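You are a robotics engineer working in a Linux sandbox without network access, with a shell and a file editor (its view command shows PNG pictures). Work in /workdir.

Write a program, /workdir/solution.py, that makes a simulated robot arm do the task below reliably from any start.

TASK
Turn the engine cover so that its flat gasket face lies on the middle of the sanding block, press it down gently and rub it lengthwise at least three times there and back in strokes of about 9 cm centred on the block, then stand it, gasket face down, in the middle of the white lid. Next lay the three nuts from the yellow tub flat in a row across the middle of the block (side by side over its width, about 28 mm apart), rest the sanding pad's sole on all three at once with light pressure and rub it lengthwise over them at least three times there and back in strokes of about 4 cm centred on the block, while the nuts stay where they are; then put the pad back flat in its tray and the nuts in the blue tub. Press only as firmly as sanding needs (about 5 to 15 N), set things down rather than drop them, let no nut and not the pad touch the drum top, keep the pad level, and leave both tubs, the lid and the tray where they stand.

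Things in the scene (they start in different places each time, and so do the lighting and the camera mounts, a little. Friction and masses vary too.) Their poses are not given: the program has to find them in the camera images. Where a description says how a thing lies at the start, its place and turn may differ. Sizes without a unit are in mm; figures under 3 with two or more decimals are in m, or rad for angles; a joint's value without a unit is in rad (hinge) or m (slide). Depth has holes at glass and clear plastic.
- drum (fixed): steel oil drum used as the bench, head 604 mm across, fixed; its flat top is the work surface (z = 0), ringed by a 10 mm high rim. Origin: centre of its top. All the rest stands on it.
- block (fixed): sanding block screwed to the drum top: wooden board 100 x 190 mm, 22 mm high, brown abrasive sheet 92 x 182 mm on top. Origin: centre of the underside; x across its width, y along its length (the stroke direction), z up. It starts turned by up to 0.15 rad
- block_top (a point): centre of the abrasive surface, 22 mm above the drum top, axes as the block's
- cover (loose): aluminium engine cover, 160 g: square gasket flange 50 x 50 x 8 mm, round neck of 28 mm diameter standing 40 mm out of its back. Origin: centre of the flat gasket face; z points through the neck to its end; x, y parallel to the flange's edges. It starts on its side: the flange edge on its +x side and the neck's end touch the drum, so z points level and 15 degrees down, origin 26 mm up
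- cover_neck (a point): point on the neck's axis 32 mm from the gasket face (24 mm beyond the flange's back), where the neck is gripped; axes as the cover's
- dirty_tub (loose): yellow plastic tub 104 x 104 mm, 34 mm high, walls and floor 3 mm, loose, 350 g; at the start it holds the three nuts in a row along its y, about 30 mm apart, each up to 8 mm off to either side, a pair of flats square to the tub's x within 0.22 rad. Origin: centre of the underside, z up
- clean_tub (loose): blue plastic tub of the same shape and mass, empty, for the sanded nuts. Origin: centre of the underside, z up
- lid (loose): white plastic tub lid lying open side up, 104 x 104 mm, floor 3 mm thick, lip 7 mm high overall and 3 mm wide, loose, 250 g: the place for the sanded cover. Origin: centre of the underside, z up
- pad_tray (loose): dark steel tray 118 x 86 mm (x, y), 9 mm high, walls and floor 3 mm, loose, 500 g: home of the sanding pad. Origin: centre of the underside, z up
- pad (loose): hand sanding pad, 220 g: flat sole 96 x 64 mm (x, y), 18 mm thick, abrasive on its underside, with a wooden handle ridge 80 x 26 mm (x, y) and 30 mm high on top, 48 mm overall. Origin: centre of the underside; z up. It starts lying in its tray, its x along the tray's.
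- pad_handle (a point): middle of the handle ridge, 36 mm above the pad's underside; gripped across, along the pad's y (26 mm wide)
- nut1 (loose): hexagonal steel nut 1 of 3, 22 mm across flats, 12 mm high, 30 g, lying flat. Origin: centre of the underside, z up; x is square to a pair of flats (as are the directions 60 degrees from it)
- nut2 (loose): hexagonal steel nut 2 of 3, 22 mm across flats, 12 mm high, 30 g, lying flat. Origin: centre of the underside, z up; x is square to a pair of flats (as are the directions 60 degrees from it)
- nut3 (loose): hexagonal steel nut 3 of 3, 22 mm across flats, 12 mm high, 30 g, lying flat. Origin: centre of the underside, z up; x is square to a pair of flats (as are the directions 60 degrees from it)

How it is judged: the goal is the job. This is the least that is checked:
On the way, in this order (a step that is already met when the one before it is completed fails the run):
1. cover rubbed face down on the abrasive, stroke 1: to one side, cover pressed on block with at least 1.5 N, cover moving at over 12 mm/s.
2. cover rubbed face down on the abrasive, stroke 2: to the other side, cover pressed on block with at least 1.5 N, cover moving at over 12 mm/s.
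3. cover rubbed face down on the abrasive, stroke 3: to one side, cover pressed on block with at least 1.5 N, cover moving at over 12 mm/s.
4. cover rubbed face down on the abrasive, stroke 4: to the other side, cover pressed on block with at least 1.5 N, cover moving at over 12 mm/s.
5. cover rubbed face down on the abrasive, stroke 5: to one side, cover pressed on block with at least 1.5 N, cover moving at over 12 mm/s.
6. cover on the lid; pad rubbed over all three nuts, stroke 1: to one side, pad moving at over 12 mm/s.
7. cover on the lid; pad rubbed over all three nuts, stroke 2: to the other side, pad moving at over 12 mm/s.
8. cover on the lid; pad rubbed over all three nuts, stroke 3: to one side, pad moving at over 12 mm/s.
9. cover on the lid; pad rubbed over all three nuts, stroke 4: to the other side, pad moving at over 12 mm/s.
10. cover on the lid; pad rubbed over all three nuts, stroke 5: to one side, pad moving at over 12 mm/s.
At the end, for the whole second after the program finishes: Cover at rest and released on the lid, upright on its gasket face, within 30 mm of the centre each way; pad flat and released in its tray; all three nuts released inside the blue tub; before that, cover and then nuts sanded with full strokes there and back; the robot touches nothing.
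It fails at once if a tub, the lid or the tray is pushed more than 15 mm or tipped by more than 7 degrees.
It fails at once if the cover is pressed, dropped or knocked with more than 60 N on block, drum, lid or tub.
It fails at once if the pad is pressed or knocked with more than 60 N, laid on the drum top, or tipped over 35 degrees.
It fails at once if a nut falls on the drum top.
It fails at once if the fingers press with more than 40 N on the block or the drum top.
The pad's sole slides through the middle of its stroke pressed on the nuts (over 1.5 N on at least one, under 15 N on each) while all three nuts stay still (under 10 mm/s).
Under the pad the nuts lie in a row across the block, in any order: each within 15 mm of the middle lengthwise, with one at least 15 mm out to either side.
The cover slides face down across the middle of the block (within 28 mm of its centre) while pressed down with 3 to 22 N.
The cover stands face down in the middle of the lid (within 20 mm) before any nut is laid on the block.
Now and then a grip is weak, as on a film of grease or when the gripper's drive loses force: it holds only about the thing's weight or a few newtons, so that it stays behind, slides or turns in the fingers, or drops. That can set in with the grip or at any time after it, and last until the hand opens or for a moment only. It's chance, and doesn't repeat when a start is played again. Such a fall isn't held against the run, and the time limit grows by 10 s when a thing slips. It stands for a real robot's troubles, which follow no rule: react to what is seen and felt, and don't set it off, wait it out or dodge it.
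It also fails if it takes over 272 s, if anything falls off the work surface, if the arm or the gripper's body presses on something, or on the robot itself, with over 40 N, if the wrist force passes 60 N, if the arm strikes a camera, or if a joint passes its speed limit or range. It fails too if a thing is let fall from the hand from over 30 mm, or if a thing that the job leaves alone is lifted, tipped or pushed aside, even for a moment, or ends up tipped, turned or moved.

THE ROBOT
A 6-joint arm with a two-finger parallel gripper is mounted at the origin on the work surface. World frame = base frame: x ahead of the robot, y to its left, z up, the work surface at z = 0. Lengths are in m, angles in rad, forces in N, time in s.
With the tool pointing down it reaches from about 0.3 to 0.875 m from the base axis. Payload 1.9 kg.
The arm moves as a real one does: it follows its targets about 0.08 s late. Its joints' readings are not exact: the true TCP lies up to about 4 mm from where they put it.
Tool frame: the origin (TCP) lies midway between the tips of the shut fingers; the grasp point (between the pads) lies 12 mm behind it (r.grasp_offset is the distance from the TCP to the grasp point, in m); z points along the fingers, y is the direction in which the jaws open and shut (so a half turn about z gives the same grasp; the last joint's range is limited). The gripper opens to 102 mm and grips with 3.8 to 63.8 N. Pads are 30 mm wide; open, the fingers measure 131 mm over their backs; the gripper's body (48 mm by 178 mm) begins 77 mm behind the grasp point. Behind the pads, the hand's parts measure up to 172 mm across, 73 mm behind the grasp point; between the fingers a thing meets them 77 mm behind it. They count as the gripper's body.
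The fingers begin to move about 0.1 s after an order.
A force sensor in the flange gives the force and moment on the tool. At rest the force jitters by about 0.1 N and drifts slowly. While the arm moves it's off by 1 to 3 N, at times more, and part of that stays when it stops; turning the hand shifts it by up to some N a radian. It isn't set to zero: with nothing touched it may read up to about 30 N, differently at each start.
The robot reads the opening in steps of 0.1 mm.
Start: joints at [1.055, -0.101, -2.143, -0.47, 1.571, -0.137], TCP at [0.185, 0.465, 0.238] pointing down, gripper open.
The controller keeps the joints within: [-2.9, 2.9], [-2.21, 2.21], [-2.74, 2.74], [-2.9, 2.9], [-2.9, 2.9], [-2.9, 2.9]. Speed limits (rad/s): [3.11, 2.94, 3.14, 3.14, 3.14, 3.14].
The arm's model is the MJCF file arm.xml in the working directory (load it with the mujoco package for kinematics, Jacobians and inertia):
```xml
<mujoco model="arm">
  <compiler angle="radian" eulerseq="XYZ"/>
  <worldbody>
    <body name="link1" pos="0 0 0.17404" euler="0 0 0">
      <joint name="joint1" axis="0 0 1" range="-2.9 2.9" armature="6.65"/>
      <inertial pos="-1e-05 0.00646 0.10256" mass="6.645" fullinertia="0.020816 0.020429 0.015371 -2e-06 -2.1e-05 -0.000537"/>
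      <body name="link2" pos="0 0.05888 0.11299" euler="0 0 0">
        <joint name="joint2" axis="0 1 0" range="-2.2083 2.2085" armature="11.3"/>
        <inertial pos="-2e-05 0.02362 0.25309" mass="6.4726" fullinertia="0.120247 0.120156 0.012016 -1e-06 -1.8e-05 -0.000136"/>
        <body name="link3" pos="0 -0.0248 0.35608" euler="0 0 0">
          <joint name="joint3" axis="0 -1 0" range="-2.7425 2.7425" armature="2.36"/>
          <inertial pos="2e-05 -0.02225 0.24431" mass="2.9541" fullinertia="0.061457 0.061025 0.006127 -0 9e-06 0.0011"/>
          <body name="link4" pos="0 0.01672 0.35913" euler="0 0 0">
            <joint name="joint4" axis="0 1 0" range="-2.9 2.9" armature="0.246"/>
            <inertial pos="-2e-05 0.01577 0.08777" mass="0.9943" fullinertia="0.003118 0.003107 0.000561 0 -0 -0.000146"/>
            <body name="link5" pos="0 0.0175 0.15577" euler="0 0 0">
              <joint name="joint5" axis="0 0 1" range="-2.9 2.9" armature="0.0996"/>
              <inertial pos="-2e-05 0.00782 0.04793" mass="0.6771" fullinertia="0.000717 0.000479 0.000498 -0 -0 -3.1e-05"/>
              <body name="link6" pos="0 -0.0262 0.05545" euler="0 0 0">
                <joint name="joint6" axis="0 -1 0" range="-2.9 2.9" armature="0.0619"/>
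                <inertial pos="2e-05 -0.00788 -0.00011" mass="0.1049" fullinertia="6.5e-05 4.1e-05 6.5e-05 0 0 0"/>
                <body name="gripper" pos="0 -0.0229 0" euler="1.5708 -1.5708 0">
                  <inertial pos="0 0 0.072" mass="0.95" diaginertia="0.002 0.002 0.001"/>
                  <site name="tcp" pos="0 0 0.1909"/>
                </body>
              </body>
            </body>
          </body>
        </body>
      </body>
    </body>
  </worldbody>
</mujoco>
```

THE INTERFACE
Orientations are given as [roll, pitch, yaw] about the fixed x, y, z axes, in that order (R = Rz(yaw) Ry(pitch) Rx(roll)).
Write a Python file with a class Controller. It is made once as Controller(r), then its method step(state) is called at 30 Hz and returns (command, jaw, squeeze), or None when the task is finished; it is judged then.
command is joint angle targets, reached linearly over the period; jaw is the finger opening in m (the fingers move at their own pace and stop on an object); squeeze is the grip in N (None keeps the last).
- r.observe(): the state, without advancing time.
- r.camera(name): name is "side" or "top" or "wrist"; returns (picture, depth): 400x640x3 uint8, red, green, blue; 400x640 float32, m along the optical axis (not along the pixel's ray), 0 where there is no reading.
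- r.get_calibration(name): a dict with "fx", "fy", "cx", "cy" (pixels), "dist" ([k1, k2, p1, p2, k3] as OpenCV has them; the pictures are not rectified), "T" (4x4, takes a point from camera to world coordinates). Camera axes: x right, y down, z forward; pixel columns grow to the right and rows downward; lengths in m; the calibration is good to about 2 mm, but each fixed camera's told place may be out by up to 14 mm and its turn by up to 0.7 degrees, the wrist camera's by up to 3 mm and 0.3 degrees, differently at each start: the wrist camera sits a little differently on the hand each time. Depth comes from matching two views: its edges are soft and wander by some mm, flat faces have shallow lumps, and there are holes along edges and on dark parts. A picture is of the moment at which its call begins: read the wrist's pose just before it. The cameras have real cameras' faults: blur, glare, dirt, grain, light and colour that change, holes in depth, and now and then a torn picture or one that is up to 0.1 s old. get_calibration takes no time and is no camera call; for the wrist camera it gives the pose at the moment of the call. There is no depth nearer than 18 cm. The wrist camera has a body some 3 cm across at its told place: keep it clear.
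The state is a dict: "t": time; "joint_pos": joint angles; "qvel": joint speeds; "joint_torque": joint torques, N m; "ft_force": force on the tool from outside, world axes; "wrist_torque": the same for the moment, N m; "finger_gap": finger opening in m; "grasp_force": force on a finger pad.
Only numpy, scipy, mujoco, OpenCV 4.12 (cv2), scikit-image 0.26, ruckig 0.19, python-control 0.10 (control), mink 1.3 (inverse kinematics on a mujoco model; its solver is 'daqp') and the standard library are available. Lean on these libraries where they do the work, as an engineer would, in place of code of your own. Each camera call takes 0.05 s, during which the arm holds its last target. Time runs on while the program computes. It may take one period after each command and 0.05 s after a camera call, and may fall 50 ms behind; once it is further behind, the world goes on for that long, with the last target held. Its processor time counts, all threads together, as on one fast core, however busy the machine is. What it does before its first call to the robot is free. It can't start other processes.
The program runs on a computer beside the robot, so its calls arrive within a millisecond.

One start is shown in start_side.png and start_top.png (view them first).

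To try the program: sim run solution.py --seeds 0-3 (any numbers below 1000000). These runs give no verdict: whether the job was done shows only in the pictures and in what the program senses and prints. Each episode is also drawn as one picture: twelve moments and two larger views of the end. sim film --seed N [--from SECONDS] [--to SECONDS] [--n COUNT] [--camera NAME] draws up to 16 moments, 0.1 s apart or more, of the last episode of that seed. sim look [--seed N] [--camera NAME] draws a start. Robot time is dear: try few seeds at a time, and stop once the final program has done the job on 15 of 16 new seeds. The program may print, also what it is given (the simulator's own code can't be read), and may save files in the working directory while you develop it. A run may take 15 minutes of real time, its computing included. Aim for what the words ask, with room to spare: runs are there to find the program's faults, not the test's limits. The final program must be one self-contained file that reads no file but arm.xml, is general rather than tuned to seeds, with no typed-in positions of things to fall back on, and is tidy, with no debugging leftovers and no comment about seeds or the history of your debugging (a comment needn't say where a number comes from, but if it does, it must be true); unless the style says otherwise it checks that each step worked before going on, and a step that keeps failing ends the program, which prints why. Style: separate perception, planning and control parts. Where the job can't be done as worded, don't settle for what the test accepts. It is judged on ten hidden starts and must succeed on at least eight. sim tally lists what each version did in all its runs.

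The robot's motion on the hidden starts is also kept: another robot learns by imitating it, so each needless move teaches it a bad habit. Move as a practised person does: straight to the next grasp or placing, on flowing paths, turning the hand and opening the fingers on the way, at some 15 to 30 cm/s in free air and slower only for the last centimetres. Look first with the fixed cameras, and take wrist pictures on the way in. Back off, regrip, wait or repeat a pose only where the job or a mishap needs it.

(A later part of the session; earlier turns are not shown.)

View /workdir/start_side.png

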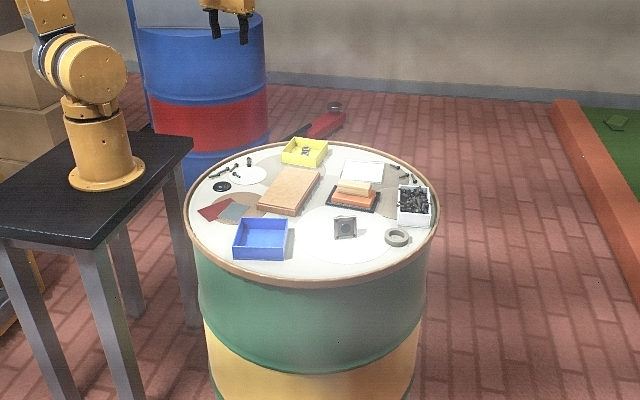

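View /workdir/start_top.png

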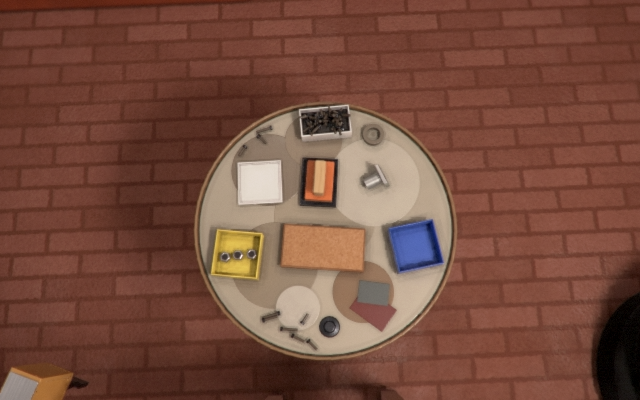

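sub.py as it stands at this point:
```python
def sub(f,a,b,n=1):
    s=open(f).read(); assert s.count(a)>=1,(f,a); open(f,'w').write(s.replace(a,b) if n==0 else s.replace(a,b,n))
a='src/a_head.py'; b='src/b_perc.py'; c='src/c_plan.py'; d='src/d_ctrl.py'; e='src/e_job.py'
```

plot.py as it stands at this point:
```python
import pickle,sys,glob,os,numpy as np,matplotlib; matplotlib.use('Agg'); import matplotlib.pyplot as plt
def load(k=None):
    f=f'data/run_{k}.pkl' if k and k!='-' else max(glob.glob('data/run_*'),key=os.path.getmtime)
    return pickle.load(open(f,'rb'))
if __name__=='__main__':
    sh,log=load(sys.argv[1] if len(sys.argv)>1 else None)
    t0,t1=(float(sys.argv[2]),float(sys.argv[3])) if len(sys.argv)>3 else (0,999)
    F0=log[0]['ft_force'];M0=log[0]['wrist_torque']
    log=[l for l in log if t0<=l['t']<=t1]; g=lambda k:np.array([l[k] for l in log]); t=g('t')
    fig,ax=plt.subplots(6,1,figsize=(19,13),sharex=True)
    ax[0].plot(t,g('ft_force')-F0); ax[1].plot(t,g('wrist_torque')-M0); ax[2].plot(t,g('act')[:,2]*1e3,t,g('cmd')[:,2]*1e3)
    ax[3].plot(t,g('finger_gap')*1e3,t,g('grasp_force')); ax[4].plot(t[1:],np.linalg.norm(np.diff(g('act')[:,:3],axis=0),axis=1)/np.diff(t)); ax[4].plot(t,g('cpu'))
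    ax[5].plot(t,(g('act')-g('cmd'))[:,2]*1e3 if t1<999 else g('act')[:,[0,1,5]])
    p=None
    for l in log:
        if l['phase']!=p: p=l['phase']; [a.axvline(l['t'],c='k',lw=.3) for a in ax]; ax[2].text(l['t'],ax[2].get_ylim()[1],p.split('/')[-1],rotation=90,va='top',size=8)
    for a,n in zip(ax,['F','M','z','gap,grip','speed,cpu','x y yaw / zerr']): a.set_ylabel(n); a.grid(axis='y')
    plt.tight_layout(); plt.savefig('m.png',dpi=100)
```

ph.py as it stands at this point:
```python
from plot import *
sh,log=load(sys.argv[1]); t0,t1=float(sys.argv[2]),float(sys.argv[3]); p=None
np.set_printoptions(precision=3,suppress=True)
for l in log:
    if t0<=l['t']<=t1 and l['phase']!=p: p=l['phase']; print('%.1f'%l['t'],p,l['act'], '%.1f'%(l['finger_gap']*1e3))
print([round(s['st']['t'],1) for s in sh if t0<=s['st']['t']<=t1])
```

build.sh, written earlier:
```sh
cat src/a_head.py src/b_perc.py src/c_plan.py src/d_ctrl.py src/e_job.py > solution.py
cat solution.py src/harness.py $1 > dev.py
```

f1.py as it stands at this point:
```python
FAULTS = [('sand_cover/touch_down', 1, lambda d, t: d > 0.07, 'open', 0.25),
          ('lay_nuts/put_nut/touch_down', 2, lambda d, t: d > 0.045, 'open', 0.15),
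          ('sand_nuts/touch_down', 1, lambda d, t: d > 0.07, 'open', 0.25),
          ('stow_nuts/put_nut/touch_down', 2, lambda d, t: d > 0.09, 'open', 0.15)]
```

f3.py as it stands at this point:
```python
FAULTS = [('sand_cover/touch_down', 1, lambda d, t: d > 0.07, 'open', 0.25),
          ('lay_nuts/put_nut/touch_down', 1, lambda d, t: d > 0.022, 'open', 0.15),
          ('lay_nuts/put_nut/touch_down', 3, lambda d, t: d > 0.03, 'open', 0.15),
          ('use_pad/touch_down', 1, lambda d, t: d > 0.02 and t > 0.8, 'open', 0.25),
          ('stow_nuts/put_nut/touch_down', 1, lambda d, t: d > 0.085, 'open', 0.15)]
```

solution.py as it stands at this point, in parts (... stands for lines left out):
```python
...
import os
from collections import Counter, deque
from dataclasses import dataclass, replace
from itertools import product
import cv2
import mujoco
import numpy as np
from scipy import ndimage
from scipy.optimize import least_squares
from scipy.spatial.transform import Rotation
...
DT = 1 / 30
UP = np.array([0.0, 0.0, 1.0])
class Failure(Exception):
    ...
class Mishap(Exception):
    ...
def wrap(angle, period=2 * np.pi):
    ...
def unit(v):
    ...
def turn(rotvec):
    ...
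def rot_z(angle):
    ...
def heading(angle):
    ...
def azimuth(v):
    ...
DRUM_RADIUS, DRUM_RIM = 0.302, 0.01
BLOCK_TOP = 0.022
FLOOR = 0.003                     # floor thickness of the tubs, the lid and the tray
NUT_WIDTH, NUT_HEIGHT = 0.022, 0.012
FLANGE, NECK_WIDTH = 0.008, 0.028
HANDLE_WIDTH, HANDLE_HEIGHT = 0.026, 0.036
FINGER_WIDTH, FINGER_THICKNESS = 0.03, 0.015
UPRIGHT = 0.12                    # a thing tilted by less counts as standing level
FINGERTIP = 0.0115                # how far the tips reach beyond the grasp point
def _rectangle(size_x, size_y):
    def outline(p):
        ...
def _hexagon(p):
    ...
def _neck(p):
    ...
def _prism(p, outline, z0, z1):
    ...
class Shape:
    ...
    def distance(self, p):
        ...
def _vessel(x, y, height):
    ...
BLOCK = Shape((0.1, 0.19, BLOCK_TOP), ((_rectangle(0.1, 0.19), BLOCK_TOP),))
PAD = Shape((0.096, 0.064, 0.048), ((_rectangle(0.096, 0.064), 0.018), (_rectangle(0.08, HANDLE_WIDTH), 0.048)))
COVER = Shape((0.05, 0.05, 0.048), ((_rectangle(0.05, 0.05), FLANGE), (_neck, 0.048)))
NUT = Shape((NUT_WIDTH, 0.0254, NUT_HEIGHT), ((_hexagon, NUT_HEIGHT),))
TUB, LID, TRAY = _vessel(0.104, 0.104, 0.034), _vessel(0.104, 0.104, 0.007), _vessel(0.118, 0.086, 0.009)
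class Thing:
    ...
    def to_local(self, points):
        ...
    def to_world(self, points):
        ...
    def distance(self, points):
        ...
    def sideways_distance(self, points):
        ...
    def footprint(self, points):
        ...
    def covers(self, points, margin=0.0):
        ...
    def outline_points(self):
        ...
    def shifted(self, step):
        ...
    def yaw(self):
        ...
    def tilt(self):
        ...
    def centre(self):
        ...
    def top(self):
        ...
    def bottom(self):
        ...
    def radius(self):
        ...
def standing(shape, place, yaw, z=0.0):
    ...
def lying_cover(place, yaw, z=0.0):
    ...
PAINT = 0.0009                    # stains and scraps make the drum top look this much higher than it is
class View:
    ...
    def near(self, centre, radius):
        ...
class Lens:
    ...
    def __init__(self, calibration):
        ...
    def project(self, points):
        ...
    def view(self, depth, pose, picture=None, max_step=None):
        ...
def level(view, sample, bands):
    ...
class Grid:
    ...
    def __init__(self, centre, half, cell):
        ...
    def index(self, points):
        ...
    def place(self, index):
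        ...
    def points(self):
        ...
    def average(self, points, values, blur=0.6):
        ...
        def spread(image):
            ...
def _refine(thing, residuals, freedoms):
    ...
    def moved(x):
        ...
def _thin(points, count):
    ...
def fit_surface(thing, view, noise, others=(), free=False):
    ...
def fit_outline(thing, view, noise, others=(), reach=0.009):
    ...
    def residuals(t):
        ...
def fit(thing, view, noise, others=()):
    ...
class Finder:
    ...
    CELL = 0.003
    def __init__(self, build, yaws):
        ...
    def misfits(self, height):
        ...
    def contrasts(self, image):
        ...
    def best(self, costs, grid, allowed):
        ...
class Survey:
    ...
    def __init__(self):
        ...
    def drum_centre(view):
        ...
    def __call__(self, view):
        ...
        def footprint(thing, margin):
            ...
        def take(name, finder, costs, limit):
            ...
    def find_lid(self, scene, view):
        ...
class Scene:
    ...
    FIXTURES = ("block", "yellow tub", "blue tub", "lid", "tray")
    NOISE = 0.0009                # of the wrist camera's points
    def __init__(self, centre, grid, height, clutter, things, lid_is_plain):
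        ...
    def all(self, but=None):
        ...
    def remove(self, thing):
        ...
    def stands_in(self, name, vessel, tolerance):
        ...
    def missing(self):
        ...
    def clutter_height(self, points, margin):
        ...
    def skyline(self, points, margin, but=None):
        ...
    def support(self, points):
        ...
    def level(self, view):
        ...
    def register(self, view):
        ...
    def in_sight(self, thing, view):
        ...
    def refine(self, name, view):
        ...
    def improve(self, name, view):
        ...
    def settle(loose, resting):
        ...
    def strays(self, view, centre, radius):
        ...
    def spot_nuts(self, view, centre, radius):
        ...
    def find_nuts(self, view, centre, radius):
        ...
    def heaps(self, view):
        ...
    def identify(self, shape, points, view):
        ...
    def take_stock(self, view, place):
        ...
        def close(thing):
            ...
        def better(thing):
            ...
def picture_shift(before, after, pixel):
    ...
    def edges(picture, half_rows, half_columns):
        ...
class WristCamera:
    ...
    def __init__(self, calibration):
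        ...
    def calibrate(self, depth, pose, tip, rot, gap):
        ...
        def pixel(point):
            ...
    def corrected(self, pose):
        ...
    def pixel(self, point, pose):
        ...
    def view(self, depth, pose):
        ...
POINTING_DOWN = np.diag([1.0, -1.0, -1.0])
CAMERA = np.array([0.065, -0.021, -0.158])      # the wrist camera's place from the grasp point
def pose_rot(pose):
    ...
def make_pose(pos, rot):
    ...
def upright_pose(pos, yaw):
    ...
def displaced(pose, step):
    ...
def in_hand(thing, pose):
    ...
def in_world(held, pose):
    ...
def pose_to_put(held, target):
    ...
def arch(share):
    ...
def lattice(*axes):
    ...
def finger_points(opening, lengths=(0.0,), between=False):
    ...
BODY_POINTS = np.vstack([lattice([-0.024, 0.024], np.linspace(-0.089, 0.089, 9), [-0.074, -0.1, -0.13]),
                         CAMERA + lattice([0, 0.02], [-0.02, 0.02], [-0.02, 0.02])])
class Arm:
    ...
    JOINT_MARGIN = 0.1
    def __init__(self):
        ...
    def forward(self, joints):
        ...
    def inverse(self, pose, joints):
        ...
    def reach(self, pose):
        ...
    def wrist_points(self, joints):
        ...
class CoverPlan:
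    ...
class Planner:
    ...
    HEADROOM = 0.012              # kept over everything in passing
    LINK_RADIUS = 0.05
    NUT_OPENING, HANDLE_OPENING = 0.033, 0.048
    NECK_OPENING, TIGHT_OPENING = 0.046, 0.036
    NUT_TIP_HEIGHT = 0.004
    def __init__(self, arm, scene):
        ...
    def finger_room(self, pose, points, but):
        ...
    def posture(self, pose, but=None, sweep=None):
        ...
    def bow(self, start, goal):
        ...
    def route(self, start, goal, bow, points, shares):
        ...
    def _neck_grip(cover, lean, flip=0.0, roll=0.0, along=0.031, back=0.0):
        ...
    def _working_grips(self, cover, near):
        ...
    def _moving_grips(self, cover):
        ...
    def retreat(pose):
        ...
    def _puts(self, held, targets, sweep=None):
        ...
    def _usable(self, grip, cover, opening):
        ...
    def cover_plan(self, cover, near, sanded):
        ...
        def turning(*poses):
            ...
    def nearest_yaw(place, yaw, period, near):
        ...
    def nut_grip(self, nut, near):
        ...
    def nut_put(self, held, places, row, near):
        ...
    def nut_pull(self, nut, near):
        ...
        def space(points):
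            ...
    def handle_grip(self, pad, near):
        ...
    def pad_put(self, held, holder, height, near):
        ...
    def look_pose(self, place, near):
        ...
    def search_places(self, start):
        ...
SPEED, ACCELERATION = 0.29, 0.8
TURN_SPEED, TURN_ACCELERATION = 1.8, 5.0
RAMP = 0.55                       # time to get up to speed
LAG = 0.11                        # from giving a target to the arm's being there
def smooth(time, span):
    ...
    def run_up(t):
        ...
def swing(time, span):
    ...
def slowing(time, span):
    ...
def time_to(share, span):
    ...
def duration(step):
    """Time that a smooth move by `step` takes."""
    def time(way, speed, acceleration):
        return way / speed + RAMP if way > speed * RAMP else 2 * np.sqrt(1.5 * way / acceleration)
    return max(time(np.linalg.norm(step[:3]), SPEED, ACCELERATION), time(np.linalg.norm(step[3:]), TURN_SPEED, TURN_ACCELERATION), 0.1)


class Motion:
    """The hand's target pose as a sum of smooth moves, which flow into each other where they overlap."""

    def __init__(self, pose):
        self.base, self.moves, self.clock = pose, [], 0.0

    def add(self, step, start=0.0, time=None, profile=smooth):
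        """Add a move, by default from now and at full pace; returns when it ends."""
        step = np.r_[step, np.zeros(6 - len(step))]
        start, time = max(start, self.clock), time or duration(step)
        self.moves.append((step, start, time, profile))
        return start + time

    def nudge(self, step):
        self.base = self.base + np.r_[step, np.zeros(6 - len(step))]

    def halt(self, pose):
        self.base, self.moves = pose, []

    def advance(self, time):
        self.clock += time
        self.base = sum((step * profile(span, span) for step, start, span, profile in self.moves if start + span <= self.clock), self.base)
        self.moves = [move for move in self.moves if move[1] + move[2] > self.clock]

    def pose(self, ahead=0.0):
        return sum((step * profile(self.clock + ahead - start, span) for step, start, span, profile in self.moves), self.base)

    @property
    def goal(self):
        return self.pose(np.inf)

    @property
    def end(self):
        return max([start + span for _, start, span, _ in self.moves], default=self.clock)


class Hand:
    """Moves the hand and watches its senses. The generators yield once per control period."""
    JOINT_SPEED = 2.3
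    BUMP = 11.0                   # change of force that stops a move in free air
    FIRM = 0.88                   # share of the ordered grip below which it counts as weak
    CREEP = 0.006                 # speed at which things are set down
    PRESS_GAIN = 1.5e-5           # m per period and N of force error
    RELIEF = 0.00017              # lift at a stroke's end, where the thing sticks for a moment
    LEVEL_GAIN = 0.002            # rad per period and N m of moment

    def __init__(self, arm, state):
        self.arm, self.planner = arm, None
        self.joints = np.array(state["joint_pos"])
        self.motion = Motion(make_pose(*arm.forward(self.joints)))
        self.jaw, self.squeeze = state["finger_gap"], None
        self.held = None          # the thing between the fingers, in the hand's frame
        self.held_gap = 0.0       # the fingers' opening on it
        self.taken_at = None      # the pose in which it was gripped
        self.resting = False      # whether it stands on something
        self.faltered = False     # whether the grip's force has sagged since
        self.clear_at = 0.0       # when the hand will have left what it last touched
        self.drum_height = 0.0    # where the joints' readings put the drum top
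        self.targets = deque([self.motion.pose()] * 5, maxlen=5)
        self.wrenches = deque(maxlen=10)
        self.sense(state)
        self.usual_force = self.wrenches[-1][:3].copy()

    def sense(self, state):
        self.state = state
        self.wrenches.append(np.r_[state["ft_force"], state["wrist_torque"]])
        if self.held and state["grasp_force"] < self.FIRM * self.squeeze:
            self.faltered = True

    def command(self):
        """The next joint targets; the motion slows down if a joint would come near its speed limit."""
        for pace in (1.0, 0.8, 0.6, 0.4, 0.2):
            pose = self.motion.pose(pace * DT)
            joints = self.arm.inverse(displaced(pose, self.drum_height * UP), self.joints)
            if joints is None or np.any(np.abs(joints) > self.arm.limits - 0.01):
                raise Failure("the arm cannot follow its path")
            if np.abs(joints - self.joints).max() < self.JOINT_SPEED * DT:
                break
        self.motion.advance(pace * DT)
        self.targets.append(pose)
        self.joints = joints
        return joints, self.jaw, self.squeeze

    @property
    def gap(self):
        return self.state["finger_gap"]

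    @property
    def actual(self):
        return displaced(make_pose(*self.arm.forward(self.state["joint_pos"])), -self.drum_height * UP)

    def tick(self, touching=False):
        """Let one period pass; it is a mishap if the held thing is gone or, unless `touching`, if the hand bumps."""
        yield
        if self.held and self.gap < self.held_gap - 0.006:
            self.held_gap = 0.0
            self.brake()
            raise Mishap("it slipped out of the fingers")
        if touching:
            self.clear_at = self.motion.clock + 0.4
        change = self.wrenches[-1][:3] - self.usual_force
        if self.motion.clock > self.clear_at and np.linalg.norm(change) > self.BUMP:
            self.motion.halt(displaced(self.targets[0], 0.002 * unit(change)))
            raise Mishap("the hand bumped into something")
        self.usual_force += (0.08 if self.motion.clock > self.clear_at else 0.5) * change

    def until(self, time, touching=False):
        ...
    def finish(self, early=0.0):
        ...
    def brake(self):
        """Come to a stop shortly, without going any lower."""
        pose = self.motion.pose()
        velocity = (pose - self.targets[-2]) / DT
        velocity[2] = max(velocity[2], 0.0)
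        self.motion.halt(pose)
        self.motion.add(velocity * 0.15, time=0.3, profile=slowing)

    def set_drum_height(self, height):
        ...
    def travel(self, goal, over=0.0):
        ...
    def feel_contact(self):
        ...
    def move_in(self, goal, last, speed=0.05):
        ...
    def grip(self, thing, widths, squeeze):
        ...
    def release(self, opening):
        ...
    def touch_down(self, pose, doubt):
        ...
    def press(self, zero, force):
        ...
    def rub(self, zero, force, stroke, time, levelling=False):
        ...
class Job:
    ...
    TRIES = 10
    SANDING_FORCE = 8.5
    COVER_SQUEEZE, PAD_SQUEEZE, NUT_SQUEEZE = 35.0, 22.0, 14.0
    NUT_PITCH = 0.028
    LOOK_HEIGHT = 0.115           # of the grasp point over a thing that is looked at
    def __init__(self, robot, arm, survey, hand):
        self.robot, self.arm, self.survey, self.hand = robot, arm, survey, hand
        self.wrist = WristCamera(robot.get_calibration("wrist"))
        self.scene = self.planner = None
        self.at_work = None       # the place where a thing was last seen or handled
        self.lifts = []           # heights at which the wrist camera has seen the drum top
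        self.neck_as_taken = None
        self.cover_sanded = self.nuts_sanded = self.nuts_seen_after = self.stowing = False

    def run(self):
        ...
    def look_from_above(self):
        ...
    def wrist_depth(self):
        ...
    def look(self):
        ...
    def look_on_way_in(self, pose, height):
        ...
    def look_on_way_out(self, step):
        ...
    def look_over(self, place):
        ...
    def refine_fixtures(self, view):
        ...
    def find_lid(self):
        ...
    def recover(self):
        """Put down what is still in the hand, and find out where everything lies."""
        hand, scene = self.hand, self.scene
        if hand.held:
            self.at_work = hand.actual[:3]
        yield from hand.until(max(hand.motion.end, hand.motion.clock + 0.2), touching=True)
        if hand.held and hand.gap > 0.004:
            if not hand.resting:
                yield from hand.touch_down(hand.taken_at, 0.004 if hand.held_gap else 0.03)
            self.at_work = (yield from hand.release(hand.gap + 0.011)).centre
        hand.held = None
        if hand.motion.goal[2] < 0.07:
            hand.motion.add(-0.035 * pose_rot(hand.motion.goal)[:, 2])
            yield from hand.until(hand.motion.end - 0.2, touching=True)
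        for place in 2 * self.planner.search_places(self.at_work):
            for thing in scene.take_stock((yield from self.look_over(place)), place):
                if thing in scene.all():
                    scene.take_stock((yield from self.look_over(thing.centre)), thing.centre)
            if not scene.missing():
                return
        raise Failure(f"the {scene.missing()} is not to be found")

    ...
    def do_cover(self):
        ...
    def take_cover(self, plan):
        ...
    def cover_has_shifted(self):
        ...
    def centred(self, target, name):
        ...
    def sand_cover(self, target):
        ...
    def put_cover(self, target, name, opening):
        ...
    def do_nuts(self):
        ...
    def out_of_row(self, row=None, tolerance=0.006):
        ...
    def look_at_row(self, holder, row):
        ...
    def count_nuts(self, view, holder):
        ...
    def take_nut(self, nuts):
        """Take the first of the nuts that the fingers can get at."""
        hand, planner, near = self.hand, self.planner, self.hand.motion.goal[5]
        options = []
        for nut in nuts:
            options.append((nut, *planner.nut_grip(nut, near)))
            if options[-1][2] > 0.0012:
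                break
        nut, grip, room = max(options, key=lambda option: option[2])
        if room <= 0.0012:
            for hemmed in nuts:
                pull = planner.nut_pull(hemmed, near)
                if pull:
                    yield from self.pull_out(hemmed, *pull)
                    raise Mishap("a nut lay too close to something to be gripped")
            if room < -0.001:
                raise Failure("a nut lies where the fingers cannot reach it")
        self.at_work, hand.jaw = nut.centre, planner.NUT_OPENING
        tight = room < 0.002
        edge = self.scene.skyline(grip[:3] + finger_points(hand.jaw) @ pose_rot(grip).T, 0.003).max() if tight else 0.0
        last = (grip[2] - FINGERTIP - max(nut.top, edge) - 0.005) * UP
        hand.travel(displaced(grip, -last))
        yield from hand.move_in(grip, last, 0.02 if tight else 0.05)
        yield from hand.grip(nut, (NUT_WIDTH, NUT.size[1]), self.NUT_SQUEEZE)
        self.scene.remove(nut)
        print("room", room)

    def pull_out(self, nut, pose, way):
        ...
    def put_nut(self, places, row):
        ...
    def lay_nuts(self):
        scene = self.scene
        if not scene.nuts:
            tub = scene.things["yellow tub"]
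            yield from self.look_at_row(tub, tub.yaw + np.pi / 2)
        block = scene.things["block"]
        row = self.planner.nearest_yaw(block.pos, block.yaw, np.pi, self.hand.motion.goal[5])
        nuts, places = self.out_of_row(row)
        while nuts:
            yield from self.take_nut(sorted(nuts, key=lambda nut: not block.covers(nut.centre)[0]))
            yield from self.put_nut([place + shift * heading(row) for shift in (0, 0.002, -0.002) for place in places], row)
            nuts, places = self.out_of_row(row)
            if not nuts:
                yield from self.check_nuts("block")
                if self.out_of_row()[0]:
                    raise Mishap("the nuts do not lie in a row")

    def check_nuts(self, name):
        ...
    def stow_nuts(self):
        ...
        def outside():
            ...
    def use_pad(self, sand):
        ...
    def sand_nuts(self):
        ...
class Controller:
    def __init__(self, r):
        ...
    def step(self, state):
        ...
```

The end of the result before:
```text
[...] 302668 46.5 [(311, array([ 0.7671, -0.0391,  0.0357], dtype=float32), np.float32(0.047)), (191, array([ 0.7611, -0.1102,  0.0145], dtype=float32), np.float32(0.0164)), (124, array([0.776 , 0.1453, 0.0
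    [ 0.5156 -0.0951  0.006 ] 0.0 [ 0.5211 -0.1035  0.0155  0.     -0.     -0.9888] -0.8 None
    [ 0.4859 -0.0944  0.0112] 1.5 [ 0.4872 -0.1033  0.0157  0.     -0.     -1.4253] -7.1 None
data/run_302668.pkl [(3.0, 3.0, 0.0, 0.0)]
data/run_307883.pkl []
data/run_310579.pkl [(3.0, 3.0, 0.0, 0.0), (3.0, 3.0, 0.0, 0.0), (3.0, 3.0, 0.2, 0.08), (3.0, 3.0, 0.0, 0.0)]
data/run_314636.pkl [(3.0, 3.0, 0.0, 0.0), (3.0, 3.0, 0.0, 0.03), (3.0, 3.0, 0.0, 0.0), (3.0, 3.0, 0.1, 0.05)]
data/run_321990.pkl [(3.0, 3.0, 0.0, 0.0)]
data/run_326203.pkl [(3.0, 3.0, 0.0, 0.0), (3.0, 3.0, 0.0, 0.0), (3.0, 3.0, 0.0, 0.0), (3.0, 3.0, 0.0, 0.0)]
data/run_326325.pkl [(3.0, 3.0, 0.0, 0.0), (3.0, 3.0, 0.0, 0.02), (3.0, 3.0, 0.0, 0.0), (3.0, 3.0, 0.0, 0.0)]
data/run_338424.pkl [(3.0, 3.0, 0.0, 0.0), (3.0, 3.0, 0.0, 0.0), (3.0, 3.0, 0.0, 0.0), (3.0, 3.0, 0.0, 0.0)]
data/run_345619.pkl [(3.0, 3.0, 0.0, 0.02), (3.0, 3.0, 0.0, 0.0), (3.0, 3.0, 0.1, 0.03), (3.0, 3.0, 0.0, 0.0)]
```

```bash
cd /workdir && python - <<'E'
from sub import *
sub(e,'''        hand, planner, near = self.hand, self.planner, self.hand.motion.goal[5]
        options = []
        for nut in nuts:
            options.append((nut, *planner.nut_grip(nut, near)))
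            if options[-1][2] > 0.0012:
                break
        nut, grip, room = max(options, key=lambda option: option[2])
        if room <= 0.0012:
''','''        hand, planner, near = self.hand, self.planner, self.hand.motion.goal[5]
        options = []
        for nut in nuts:
            options.append((nut, *planner.nut_grip(nut, near)))
            if options[-1][2] > self.least_room:
                break
        nut, grip, room = max(options, key=lambda option: option[2])
        if room <= self.least_room:
''')
sub(e,'''        tight = room < 0.002
''','''        tight = room < 0.002 or nut.tilt > UPRIGHT
''')
sub(e,'''        yield from hand.move_in(grip, last, 0.02 if tight else 0.05)
''','''        try:
            yield from hand.move_in(grip, last, 0.015 if tight else 0.05)
        except Mishap:
            self.least_room = np.clip(room + 0.001, self.least_room, 0.003)
            raise
''')
sub(e,'''        self.neck_as_taken = None
''','''        self.neck_as_taken = None # the wrist picture of the cover just gripped
        self.least_room = 0.0012  # that the fingers need beside a nut; it grows if they catch on something
''')
sub(e,'''            yield from self.put_nut([place + shift * heading(row) for shift in (0, 0.002, -0.002) for place in places], row)
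''','''            places = [place + shift * heading(row) for shift in (0, 0.002, -0.002) for place in places]
            if abs(self.hand.held.rot[2, 2]) < np.cos(UPRIGHT):      # let it tip over flat away from the row
                places = block.to_world([(0, 0.055, BLOCK_TOP), (0, -0.055, BLOCK_TOP)])
            yield from self.put_nut(places, row)
''')
E
sed -i 's/> 15: print/> 40: print/' src/harness.py
cat > f4.py <<'E'
FAULTS = [('lay_nuts/put_nut/touch_down', 1, lambda d, t: d > 0.03, 'open', 0.15),
          ('use_pad/touch_down', 1, lambda d, t: d > 0.02 and t > 0.8, 'open', 0.25),
          ('stow_nuts/put_nut/touch_down', 1, lambda d, t: d > 0.085, 'open', 0.15)]
E
sh build.sh "h_fault.py f4.py"; sim run dev.py --seeds 5 2>&1 | tail -80
```

```text
seed 5: stopped at 59.03 s: the force at the wrist passed 60 N (59.03 s, 0.32 s of it while the program computed)
  peaks (forces smoothed over 0.04 s; joint_speed as a share of its limit): {'wrist_N': 62.9, 'joint_speed': 0.72}
  printed:
    cover early -0.002102518432658629
    match 0.65068805
    neck [367.1369 221.301 ] 0
    match 0.64113003
    neck [367.1231 221.2886] 0
    put early -0.0028548511631587767
    on lid True True [-0.0005 -0.0017  0.003 ] -0.004745566701471077
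    [array([-7.1, 27.8,  3. ]), array([ 0.4, -2.2,  3. ]), array([ -6.9, -30.2,   3. ])] lift -0.004053062534830994
    room 0.0037908014440008585
       INJECT open 22.8 do_nuts/lay_nuts/put_nut/touch_down
    23.1 s, sanding the nuts: it slipped out of the fingers
    room 0.005
    nut early 0.0001673529568074414
    room 0.0040419167986146115
    nut early 0.000578424674834925
    room 0.00371072085457295
    nut early -0.00016063034455094521
    40.5 s, sanding the nuts: the nut did not come down flat
    room 0.005
    nut early 0.0008328848204008366
    [array([27.7,  1.7, 22. ]), array([-26.8,   1.1,  22. ]), array([ 0.2,  2.3, 22. ])] lift -0.004097486604967171
    pad early 0.0006463908155385084
    levelled [-0.0001 -0.0017]
       INJECT open 58.6 do_nuts/use_pad/touch_down
    59.0 s, sanding the nuts: the hand bumped into something
seed 5 drawn, picture: /workdir/pics/film_43_5.png
1 run
```

```bash
cd /workdir && python plot.py 321990 48 60; python ph.py 321990 22 60; sim film --seed 5 --from 58.2 --to 59.1 --n 9
```

```text
22.0 do_cover/sand_cover/rub [ 0.489  0.007  0.056 -0.944  0.446 -2.013] 27.4
28.8 do_cover/put_cover/touch_down [ 0.489  0.012  0.056 -0.943  0.445 -2.012] 27.4
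31.6 do_cover/put_cover/release [ 0.685 -0.115  0.036 -0.944  0.447 -2.013] 27.4
31.7 do_cover/look_on_way_out [ 0.685 -0.115  0.036 -0.945  0.446 -2.013] 37.6
32.4 do_nuts/lay_nuts/look_at_row/look_on_way_in [ 0.71  -0.063  0.087 -0.944  0.441 -2.014] 70.0
34.4 do_nuts/lay_nuts/look_at_row/refine_fixtures [ 0.45   0.23   0.128  0.003 -0.009 -1.251] 33.0
34.6 do_nuts/lay_nuts/take_nut/move_in [ 0.449  0.23   0.094  0.002 -0.006 -1.251] 33.0
35.5 do_nuts/lay_nuts/take_nut/grip [ 0.443  0.225  0.019 -0.    -0.    -1.242] 33.0
35.8 do_nuts/lay_nuts/put_nut/touch_down [ 0.444  0.225  0.019  0.    -0.001 -1.242] 21.9
35.8 recover [ 0.444  0.225  0.019  0.    -0.001 -1.242] 21.8
36.1 recover/touch_down [ 0.444  0.225  0.019  0.    -0.001 -1.242] 21.9
37.4 recover/release [ 0.444  0.225  0.015  0.    -0.001 -1.242] 21.9
37.6 recover [ 0.444  0.226  0.015  0.001 -0.002 -1.242] 31.1
37.9 recover/look_over [ 0.442  0.225  0.031 -0.002  0.005 -1.242] 33.0
39.1 do_nuts/lay_nuts/take_nut/move_in [ 0.391  0.272  0.168 -0.002  0.004 -0.73 ] 100.0
40.6 do_nuts/lay_nuts/take_nut/grip [ 0.459  0.2    0.019  0.    -0.    -1.271] 33.0
40.9 do_nuts/lay_nuts/put_nut/touch_down [ 0.459  0.201  0.019  0.    -0.    -1.271] 21.7
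41.8 recover [ 0.489  0.093  0.068  0.    -0.004 -0.609] 15.6
42.5 recover/look_over [ 0.503  0.029  0.082  0.     0.005 -0.232] 0.5
43.6 do_nuts/lay_nuts/take_nut/move_in [ 0.42   0.109  0.169 -0.     0.001 -0.233] 100.0
45.5 do_nuts/lay_nuts/take_nut/grip [ 0.445  0.226  0.019 -0.     0.    -1.261] 33.0
45.8 do_nuts/lay_nuts/put_nut/touch_down [ 0.445  0.226  0.019  0.    -0.001 -1.261] 21.7
46.9 recover [ 0.484  0.101  0.068  0.    -0.003 -0.59 ] 15.6
47.6 recover/look_over [ 0.502  0.039  0.082  0.     0.005 -0.263] 0.5
49.7 do_nuts/lay_nuts/take_nut/move_in [ 0.405  0.157  0.17  -0.     0.001 -0.263] 100.0
51.5 do_nuts/lay_nuts/take_nut/grip [ 0.46   0.175  0.019  0.    -0.    -1.377] 33.0
51.8 do_nuts/lay_nuts/put_nut/touch_down [ 0.46   0.175  0.019  0.    -0.001 -1.377] 22.0
54.2 do_nuts/lay_nuts/put_nut/release [ 0.509  0.001  0.038 -0.    -0.001 -0.06 ] 22.0
54.4 do_nuts/lay_nuts/take_nut/move_in [ 0.509  0.001  0.038 -0.    -0.001 -0.06 ] 29.6
57.5 do_nuts/lay_nuts/take_nut/grip [ 0.478  0.117  0.016  0.     0.    -1.535] 33.0
57.8 do_nuts/lay_nuts/put_nut/touch_down [ 0.478  0.117  0.016  0.    -0.    -1.535] 23.6
[28.8, 32.4, 34.4, 39.1, 43.6, 48.7, 49.7]
picture: /workdir/pics/part_5_5.png
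```

View /workdir/pics/part_5_5.png

```bash
cd /workdir && sim film --seed 5 --from 57.9 --to 59.1 --n 12 --camera wrist
```

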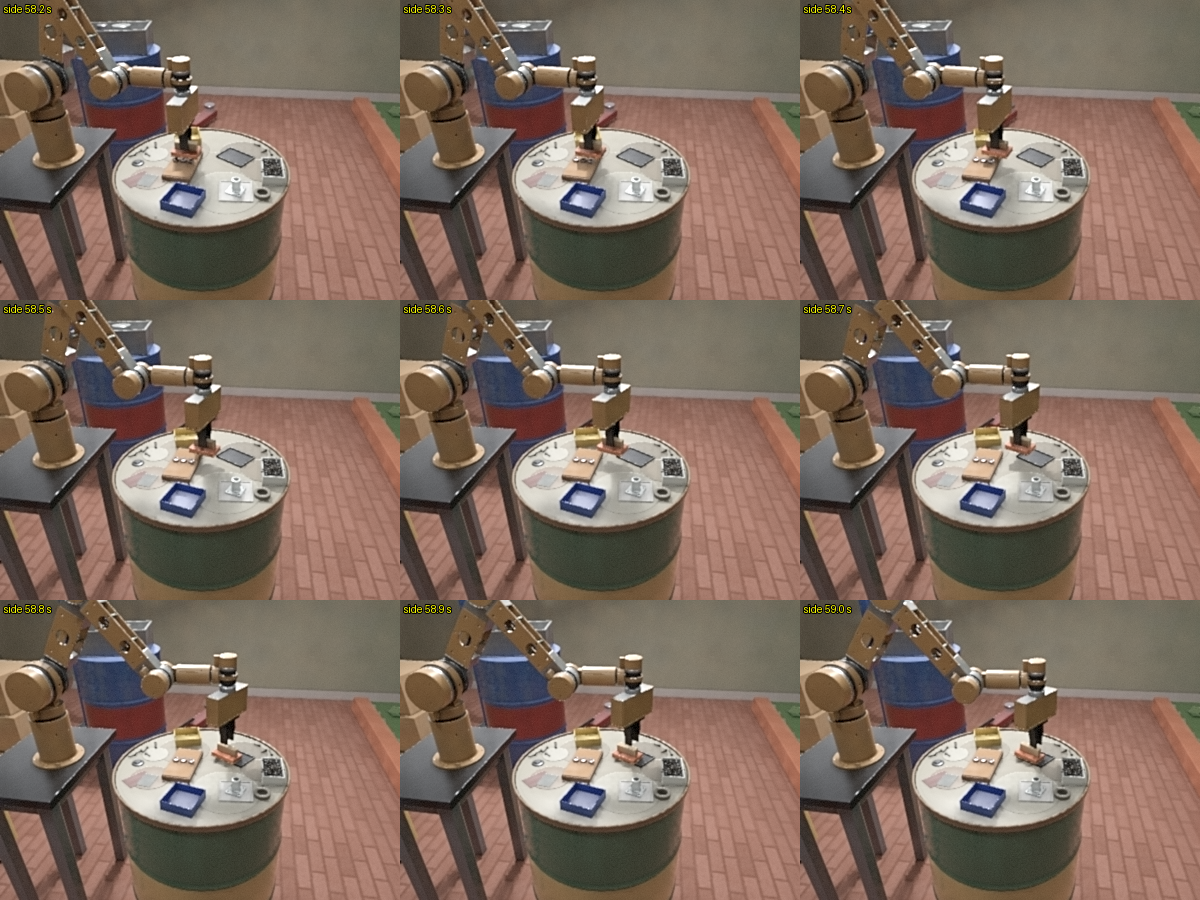

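```text
picture: /workdir/pics/part_6_5.png
```

```bash
cd /workdir && cat > t15.py <<'E'
import pickle,glob,numpy as np
for f in sorted(glob.glob('data/run_*')):
    sh,log=pickle.load(open(f,'rb')); last=-9
    for i,l in enumerate(log):
        if l['held'] and l['jaw']==0 and l['grasp_force']<0.5*l['sq']:
            if l['t']-last>1: print(f[9:15],'%.1f'%l['t'],l['phase'][-32:],' '.join('%.2f/%.1f%s'%(m['grasp_force'],m['finger_gap']*1e3,'' if m['jaw']==0 else '*') for m in log[i-1:i+16]))
            last=l['t']
E
python t15.py
```

```text
302668 6.3 do_cover/sand_cover/touch_down 34.95/27.4 0.00/29.3 0.00/30.4 0.00/30.9 0.00/31.1 0.00/31.3 0.00/31.3 0.00/31.4 0.00/31.4 0.00/28.0 0.00/21.2 0.00/12.9 0.00/6.4 0.00/3.2 0.00/1.5 0.00/0.8 0.00/0.4
302668 26.6 nuts/lay_nuts/put_nut/touch_down 14.00/22.6 5.89/21.8 3.00/21.9 2.53/21.9 14.00/21.6 13.99/21.6 13.99/21.6 13.99/21.6 0.00/23.9 0.00/25.2 0.00/25.9 0.00/26.3 0.00/26.4 0.00/23.1 0.00/16.4 0.00/8.7 0.00/4.3
302668 36.3 nuts/lay_nuts/put_nut/touch_down 14.00/21.7 0.00/23.6 0.00/24.7 0.00/25.2 0.00/25.4 0.00/25.6 0.00/22.2 0.00/15.6 0.00/8.1 0.00/4.0 0.00/2.0 0.00/1.0 0.00/0.5 0.00/0.5 0.00/0.5 0.00/0.5 0.00/0.5
307883 6.7 do_cover/touch_down 28.58/27.4 17.82/27.5 15.89/27.6 50.24/27.1 50.00/27.1 49.99/27.1 50.00/27.1 50.00/27.1 50.00/27.1 50.00/27.1 50.00/27.1 50.00/27.1 50.00/27.1 50.00/27.1 50.00/27.1 50.00/27.1 50.00/27.1
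310579 5.9 do_cover/sand_cover/touch_down 34.68/27.4 0.69/29.4 1.52/30.5 0.00/31.0 0.00/31.2 0.00/31.4 0.00/31.4 0.00/31.5 0.00/31.5 0.00/28.1 0.00/21.3 0.00/13.0 0.00/6.4 0.00/3.2 0.00/1.5 0.00/0.8 0.00/0.4
310579 11.1 recover 23.94/22.0 0.00/10.9 0.00/5.5 0.00/2.7 0.00/1.3 0.00/0.6 0.00/0.4 0.00/0.4 0.00/0.4 0.00/0.4 0.00/0.4 0.00/0.4* 0.00/0.4* 0.00/0.4* 0.00/0.4* 0.00/3.9* 0.00/10.6*
310579 14.8 recover 19.60/27.6 8.34/27.8 6.65/27.8 6.29/27.8 6.21/27.8 6.19/27.8 6.19/27.8 6.18/27.8 6.18/27.8 6.18/27.8 6.18/27.8 6.18/27.8 6.18/27.8 6.18/27.8 6.18/27.8 6.18/27.8 6.18/27.7
310579 44.2 nuts/lay_nuts/put_nut/touch_down 14.00/21.7 0.00/23.6 0.00/24.7 0.00/25.2 0.00/25.4 0.00/25.6 0.00/22.2 0.00/15.6 0.00/8.1 0.00/4.0 0.00/2.0 0.00/1.0 0.00/0.5 0.00/0.5 0.00/0.5 0.00/0.5 0.00/0.5
310579 60.1 uts/use_pad/sand_nuts/touch_down 22.00/26.0 0.00/27.8 0.00/28.8 0.00/29.5 0.00/29.7 0.00/29.9 0.00/29.9 0.00/30.0 0.00/30.0 0.00/26.6 0.00/19.8 0.00/11.4 0.00/5.7 0.00/2.8 0.00/1.4 0.00/0.7 0.00/0.4
310579 83.3 stow_nuts/put_nut/touch_down 14.00/21.8 0.00/23.7 0.00/24.7 0.00/25.3 0.00/25.5 0.00/25.8 0.00/22.4 0.00/15.7 0.00/8.1 0.00/4.0 0.00/2.0 0.00/1.0 0.00/0.5 0.00/0.5 0.00/0.5 0.00/0.5 0.00/0.5
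314636 8.3 n/do_cover/sand_cover/touch_down 18.93/27.6 14.85/27.7 14.00/27.7 13.81/27.7 35.00/27.4 35.00/27.4 35.00/27.4 35.00/27.4 35.00/27.4 35.00/27.4 35.00/27.4 35.00/27.4 35.00/27.4* 35.06/27.4* 35.04/27.4* 35.01/27.4* 0.00/30.8*
314636 12.8 n/do_cover/sand_cover/touch_down 18.32/27.6 17.16/27.6 16.88/27.6 16.82/27.6 16.80/27.6 16.80/27.6 16.80/27.6 16.80/27.6 16.80/27.6 16.80/27.6 16.80/27.6 16.80/27.6 16.80/27.6 16.80/27.6 16.80/27.6 16.80/27.6 16.80/27.6
314636 32.1 nuts/lay_nuts/put_nut/touch_down 14.08/21.7 4.55/21.9 2.80/21.9 2.50/21.9 2.43/21.9 2.42/21.9 2.41/21.9 2.40/21.8 0.00/16.4 0.00/8.1 0.00/4.0 0.00/2.0 0.00/1.0 0.00/0.5 0.00/0.5 0.00/0.5 0.00/0.5
321990 5.3 do_cover/sand_cover/touch_down 34.98/27.5 0.00/29.4 0.00/30.4 0.00/31.0 0.00/31.2 0.00/31.4 0.00/31.4 0.00/31.5 0.00/31.5 0.00/28.1 0.00/21.3 0.00/13.0 0.00/6.4 0.00/3.2 0.00/1.5 0.00/0.8 0.00/0.4
321990 11.7 do_cover/put_cover/touch_down 26.19/7.8 15.23/7.8 13.36/7.9 12.95/7.9 12.85/7.8 12.82/7.8 35.16/7.1 35.07/7.1 35.06/7.1 35.05/7.1 35.05/7.1 35.04/7.1 35.03/7.1 35.02/7.1 35.01/7.1 35.00/7.1 34.99/7.1
321990 35.9 recover 7.92/21.8 4.83/21.9 4.28/21.9 4.16/21.9 4.13/21.9 4.12/21.9 4.12/21.9 4.12/21.9 4.12/21.9 4.12/21.9 4.12/21.9 4.12/21.9 4.12/21.9 4.12/21.9 4.12/21.9 4.12/21.9 4.12/21.9
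321990 41.6 nuts/lay_nuts/put_nut/touch_down 14.00/21.7 0.00/23.6 0.00/24.7 0.00/25.2 0.00/25.4 0.00/25.6 0.00/22.2 0.00/15.6 0.00/8.1 0.00/4.0 0.00/2.0 0.00/1.0 0.00/0.5 0.00/0.5 0.00/0.5 0.00/0.5 0.00/0.5
321990 46.7 nuts/lay_nuts/put_nut/touch_down 14.00/21.7 0.00/23.6 0.00/24.7 0.00/25.2 0.00/25.4 0.00/25.6 0.00/22.2 0.00/15.6 0.00/8.1 0.00/4.0 0.00/2.0 0.00/1.0 0.00/0.5 0.00/0.5 0.00/0.5 0.00/0.5 0.00/0.5
326203 12.0 n/do_cover/sand_cover/touch_down 20.25/27.6 12.90/27.7 11.56/27.7 11.26/27.7 11.18/27.7 11.17/27.7 11.16/27.6 10.44/26.4 11.05/22.0 0.17/11.8 0.00/5.9 0.00/2.9 0.00/1.4 0.00/0.7 0.00/0.4 0.00/0.4 0.00/0.4
326325 31.5 nuts/lay_nuts/put_nut/touch_down 14.00/21.8 5.93/21.9 2.73/21.9 2.24/21.9 2.15/21.9 2.12/21.9 2.10/21.8 0.00/15.5 0.00/7.6 0.00/3.8 0.00/1.9 0.00/0.9 0.00/0.5 0.00/0.5 0.00/0.5 0.00/0.5 0.00/0.5
345619 6.1 do_cover/sand_cover/touch_down 34.99/27.3 0.11/29.1 0.00/30.3 0.00/30.8 0.00/31.0 0.00/31.2 0.00/31.2 0.00/31.2 0.00/31.3 0.00/27.9 0.00/21.1 0.00/12.8 0.00/6.3 0.00/3.1 0.00/1.5 0.00/0.7 0.00/0.4
345619 10.5 do_cover/sand_cover/touch_down 35.00/27.4 12.40/27.7 8.88/27.7 35.22/27.4 35.00/27.4 35.00/27.4 35.00/27.4 35.00/27.4 35.00/27.4 35.00/27.4 35.00/27.4 35.00/27.4 35.00/27.4 35.00/27.4 35.00/27.4 35.00/27.4 35.00/27.4
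345619 26.8 recover 35.02/27.4 3.80/27.9 3.80/27.9 3.80/27.8 3.80/27.8 3.80/27.8 3.80/27.8 3.80/27.8 3.80/27.8 3.80/27.8 35.00/27.4* 35.00/27.4* 35.00/27.4* 35.00/27.4* 0.00/30.8* 0.00/34.6* 0.00/36.6*
345619 46.5 nuts/lay_nuts/put_nut/touch_down 13.99/21.7 0.00/23.6 0.00/24.6 0.00/25.2 0.00/25.4 0.00/25.6 0.00/22.2 0.00/15.6 0.00/8.1 0.00/4.0 0.00/2.0 0.00/1.0 0.00/0.5 0.00/0.5 0.00/0.5 0.00/0.5 0.00/0.5
345619 71.2 do_nuts/use_pad/sand_nuts 22.00/26.0 3.80/26.0 3.80/26.0 3.80/26.0 3.80/26.0 3.80/26.0 3.80/26.0 3.79/26.1 3.81/26.1 3.81/26.1 3.82/26.2 3.85/26.2 3.83/26.2 3.83/26.3 3.83/26.3 3.84/26.3 3.82/26.3
345619 74.9 recover 21.94/26.0 3.79/26.1 3.79/26.1 3.79/26.1 3.79/26.1 3.79/26.1 3.79/26.1 3.79/26.1 3.79/26.1 3.79/26.1 3.79/26.1 3.79/26.1 3.79/26.1 3.79/26.1 3.79/26.1 3.79/26.1 3.79/26.1
345619 86.3 recover 21.98/26.0 0.00/27.8 0.00/28.8 0.00/29.5 0.00/29.7 0.00/29.9 0.00/29.9 0.00/30.0 0.00/30.0 0.80/26.6 21.96/26.0 21.96/26.0 21.95/26.0 21.94/26.0 21.94/26.0 21.94/26.0 21.94/26.0
345619 98.3 stow_nuts/put_nut/touch_down 14.00/21.7 0.00/23.6 0.00/24.7 0.00/25.2 0.00/25.4 0.00/25.6 0.00/22.2 0.00/15.6 0.00/8.1 0.00/4.0 0.00/2.0 0.00/1.0 0.00/0.5 0.00/0.5 0.00/0.5 0.00/0.5 0.00/0.5
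```

```bash
cd /workdir && python - <<'E'
from sub import *
sub(d,'''    @property
    def actual(self):''','''    @property
    def empty(self):
        return self.state["grasp_force"] < 0.05

    @property
    def actual(self):''')
sub(d,'''        if self.held and self.gap < self.held_gap - 0.006:
''','''        if self.held and self.held_gap and (self.empty or self.gap < self.held_gap - 0.006):
''')
sub(d,'''        velocity[2] = max(velocity[2], 0.0)
        self.motion.halt(pose)
''','''        if velocity[2] < -0.02:
            pose = np.r_[pose[:2], self.targets[1][2], pose[3:]]
        velocity[2] = max(velocity[2], 0.0)
        self.motion.halt(pose)
''')
sub(e,"if hand.held and hand.gap > 0.004:","if hand.held and not hand.empty:")
E
cat > f4.py <<'E'
FAULTS = [('use_pad/touch_down', 1, lambda d, t: d > 0.02 and t > 0.8, 'open', 0.15),
          ('stow_nuts/put_nut/touch_down', 1, lambda d, t: d > 0.085, 'open', 0.12)]
E
sh build.sh "h_fault.py f4.py"; sim run dev.py --seeds 5 2>&1 | tail -80
```

```text
seed 5: ran (75.12 s, 0.52 s of it while the program computed)
  peaks (forces smoothed over 0.04 s; joint_speed as a share of its limit): {'wrist_N': 22.11, 'joint_speed': 0.72}
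  printed:
    cover early -0.0020310845477398837
    match 0.6509232
    neck [367.1054 221.2899] 0
    match 0.6449444
    neck [367.1221 221.2983] 0
    put early -0.0027423019564638274
    on lid True True [-0.0061 -0.0025  0.003 ] -0.0047965440956141735
    [array([-4.9, 27.9,  3. ]), array([ -4.6, -30.1,   3. ]), array([ 2.7, -2.3,  3. ])] lift -0.0040687340818894675
    room 0.004053848433469296
    nut early 0.00030032403017380555
    room 0.005
    nut early 0.0005880542110358739
    room 0.005
    nut early 0.0007426069185215572
    [array([27.8,  1. , 22. ]), array([ 0.9,  1.1, 22. ]), array([-27. ,   0.9,  22. ])] lift -0.004092670784676298
    pad early 0.0006484640793252838
    levelled [-0.0001 -0.0011]
       INJECT open 46.4 do_nuts/use_pad/touch_down
    46.5 s, sanding the nuts: it slipped out of the fingers
    tray early -0.00010693803748064445
    pad [ 0.0019 -0.0006  0.0027]
    [array([-29.3,   1.1,  22. ]), array([25.4, -0.3, 22. ]), array([-1.1,  0.4, 22. ])] lift -0.004092358568603585
    room 0.005
       INJECT open 56.0 stow_nuts/put_nut/touch_down
    56.2 s, putting the nuts away: it slipped out of the fingers
    room 0.004118580636774092
    nut early 0.0003891358996048616
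    room 0.005
    nut early -0.00041578010290568845
    room 0.003613277881647517
    nut early 0.00036827476008960414
    [array([ 0.9, 26.1,  3. ]), array([  0.6, -28.2,   3. ]), array([ 0.9, -0.2,  3. ])] lift -0.0038775297980190356
    The job is done.
    saved 321990
seed 5 drawn, picture: /workdir/pics/film_44_5.png
1 run
```

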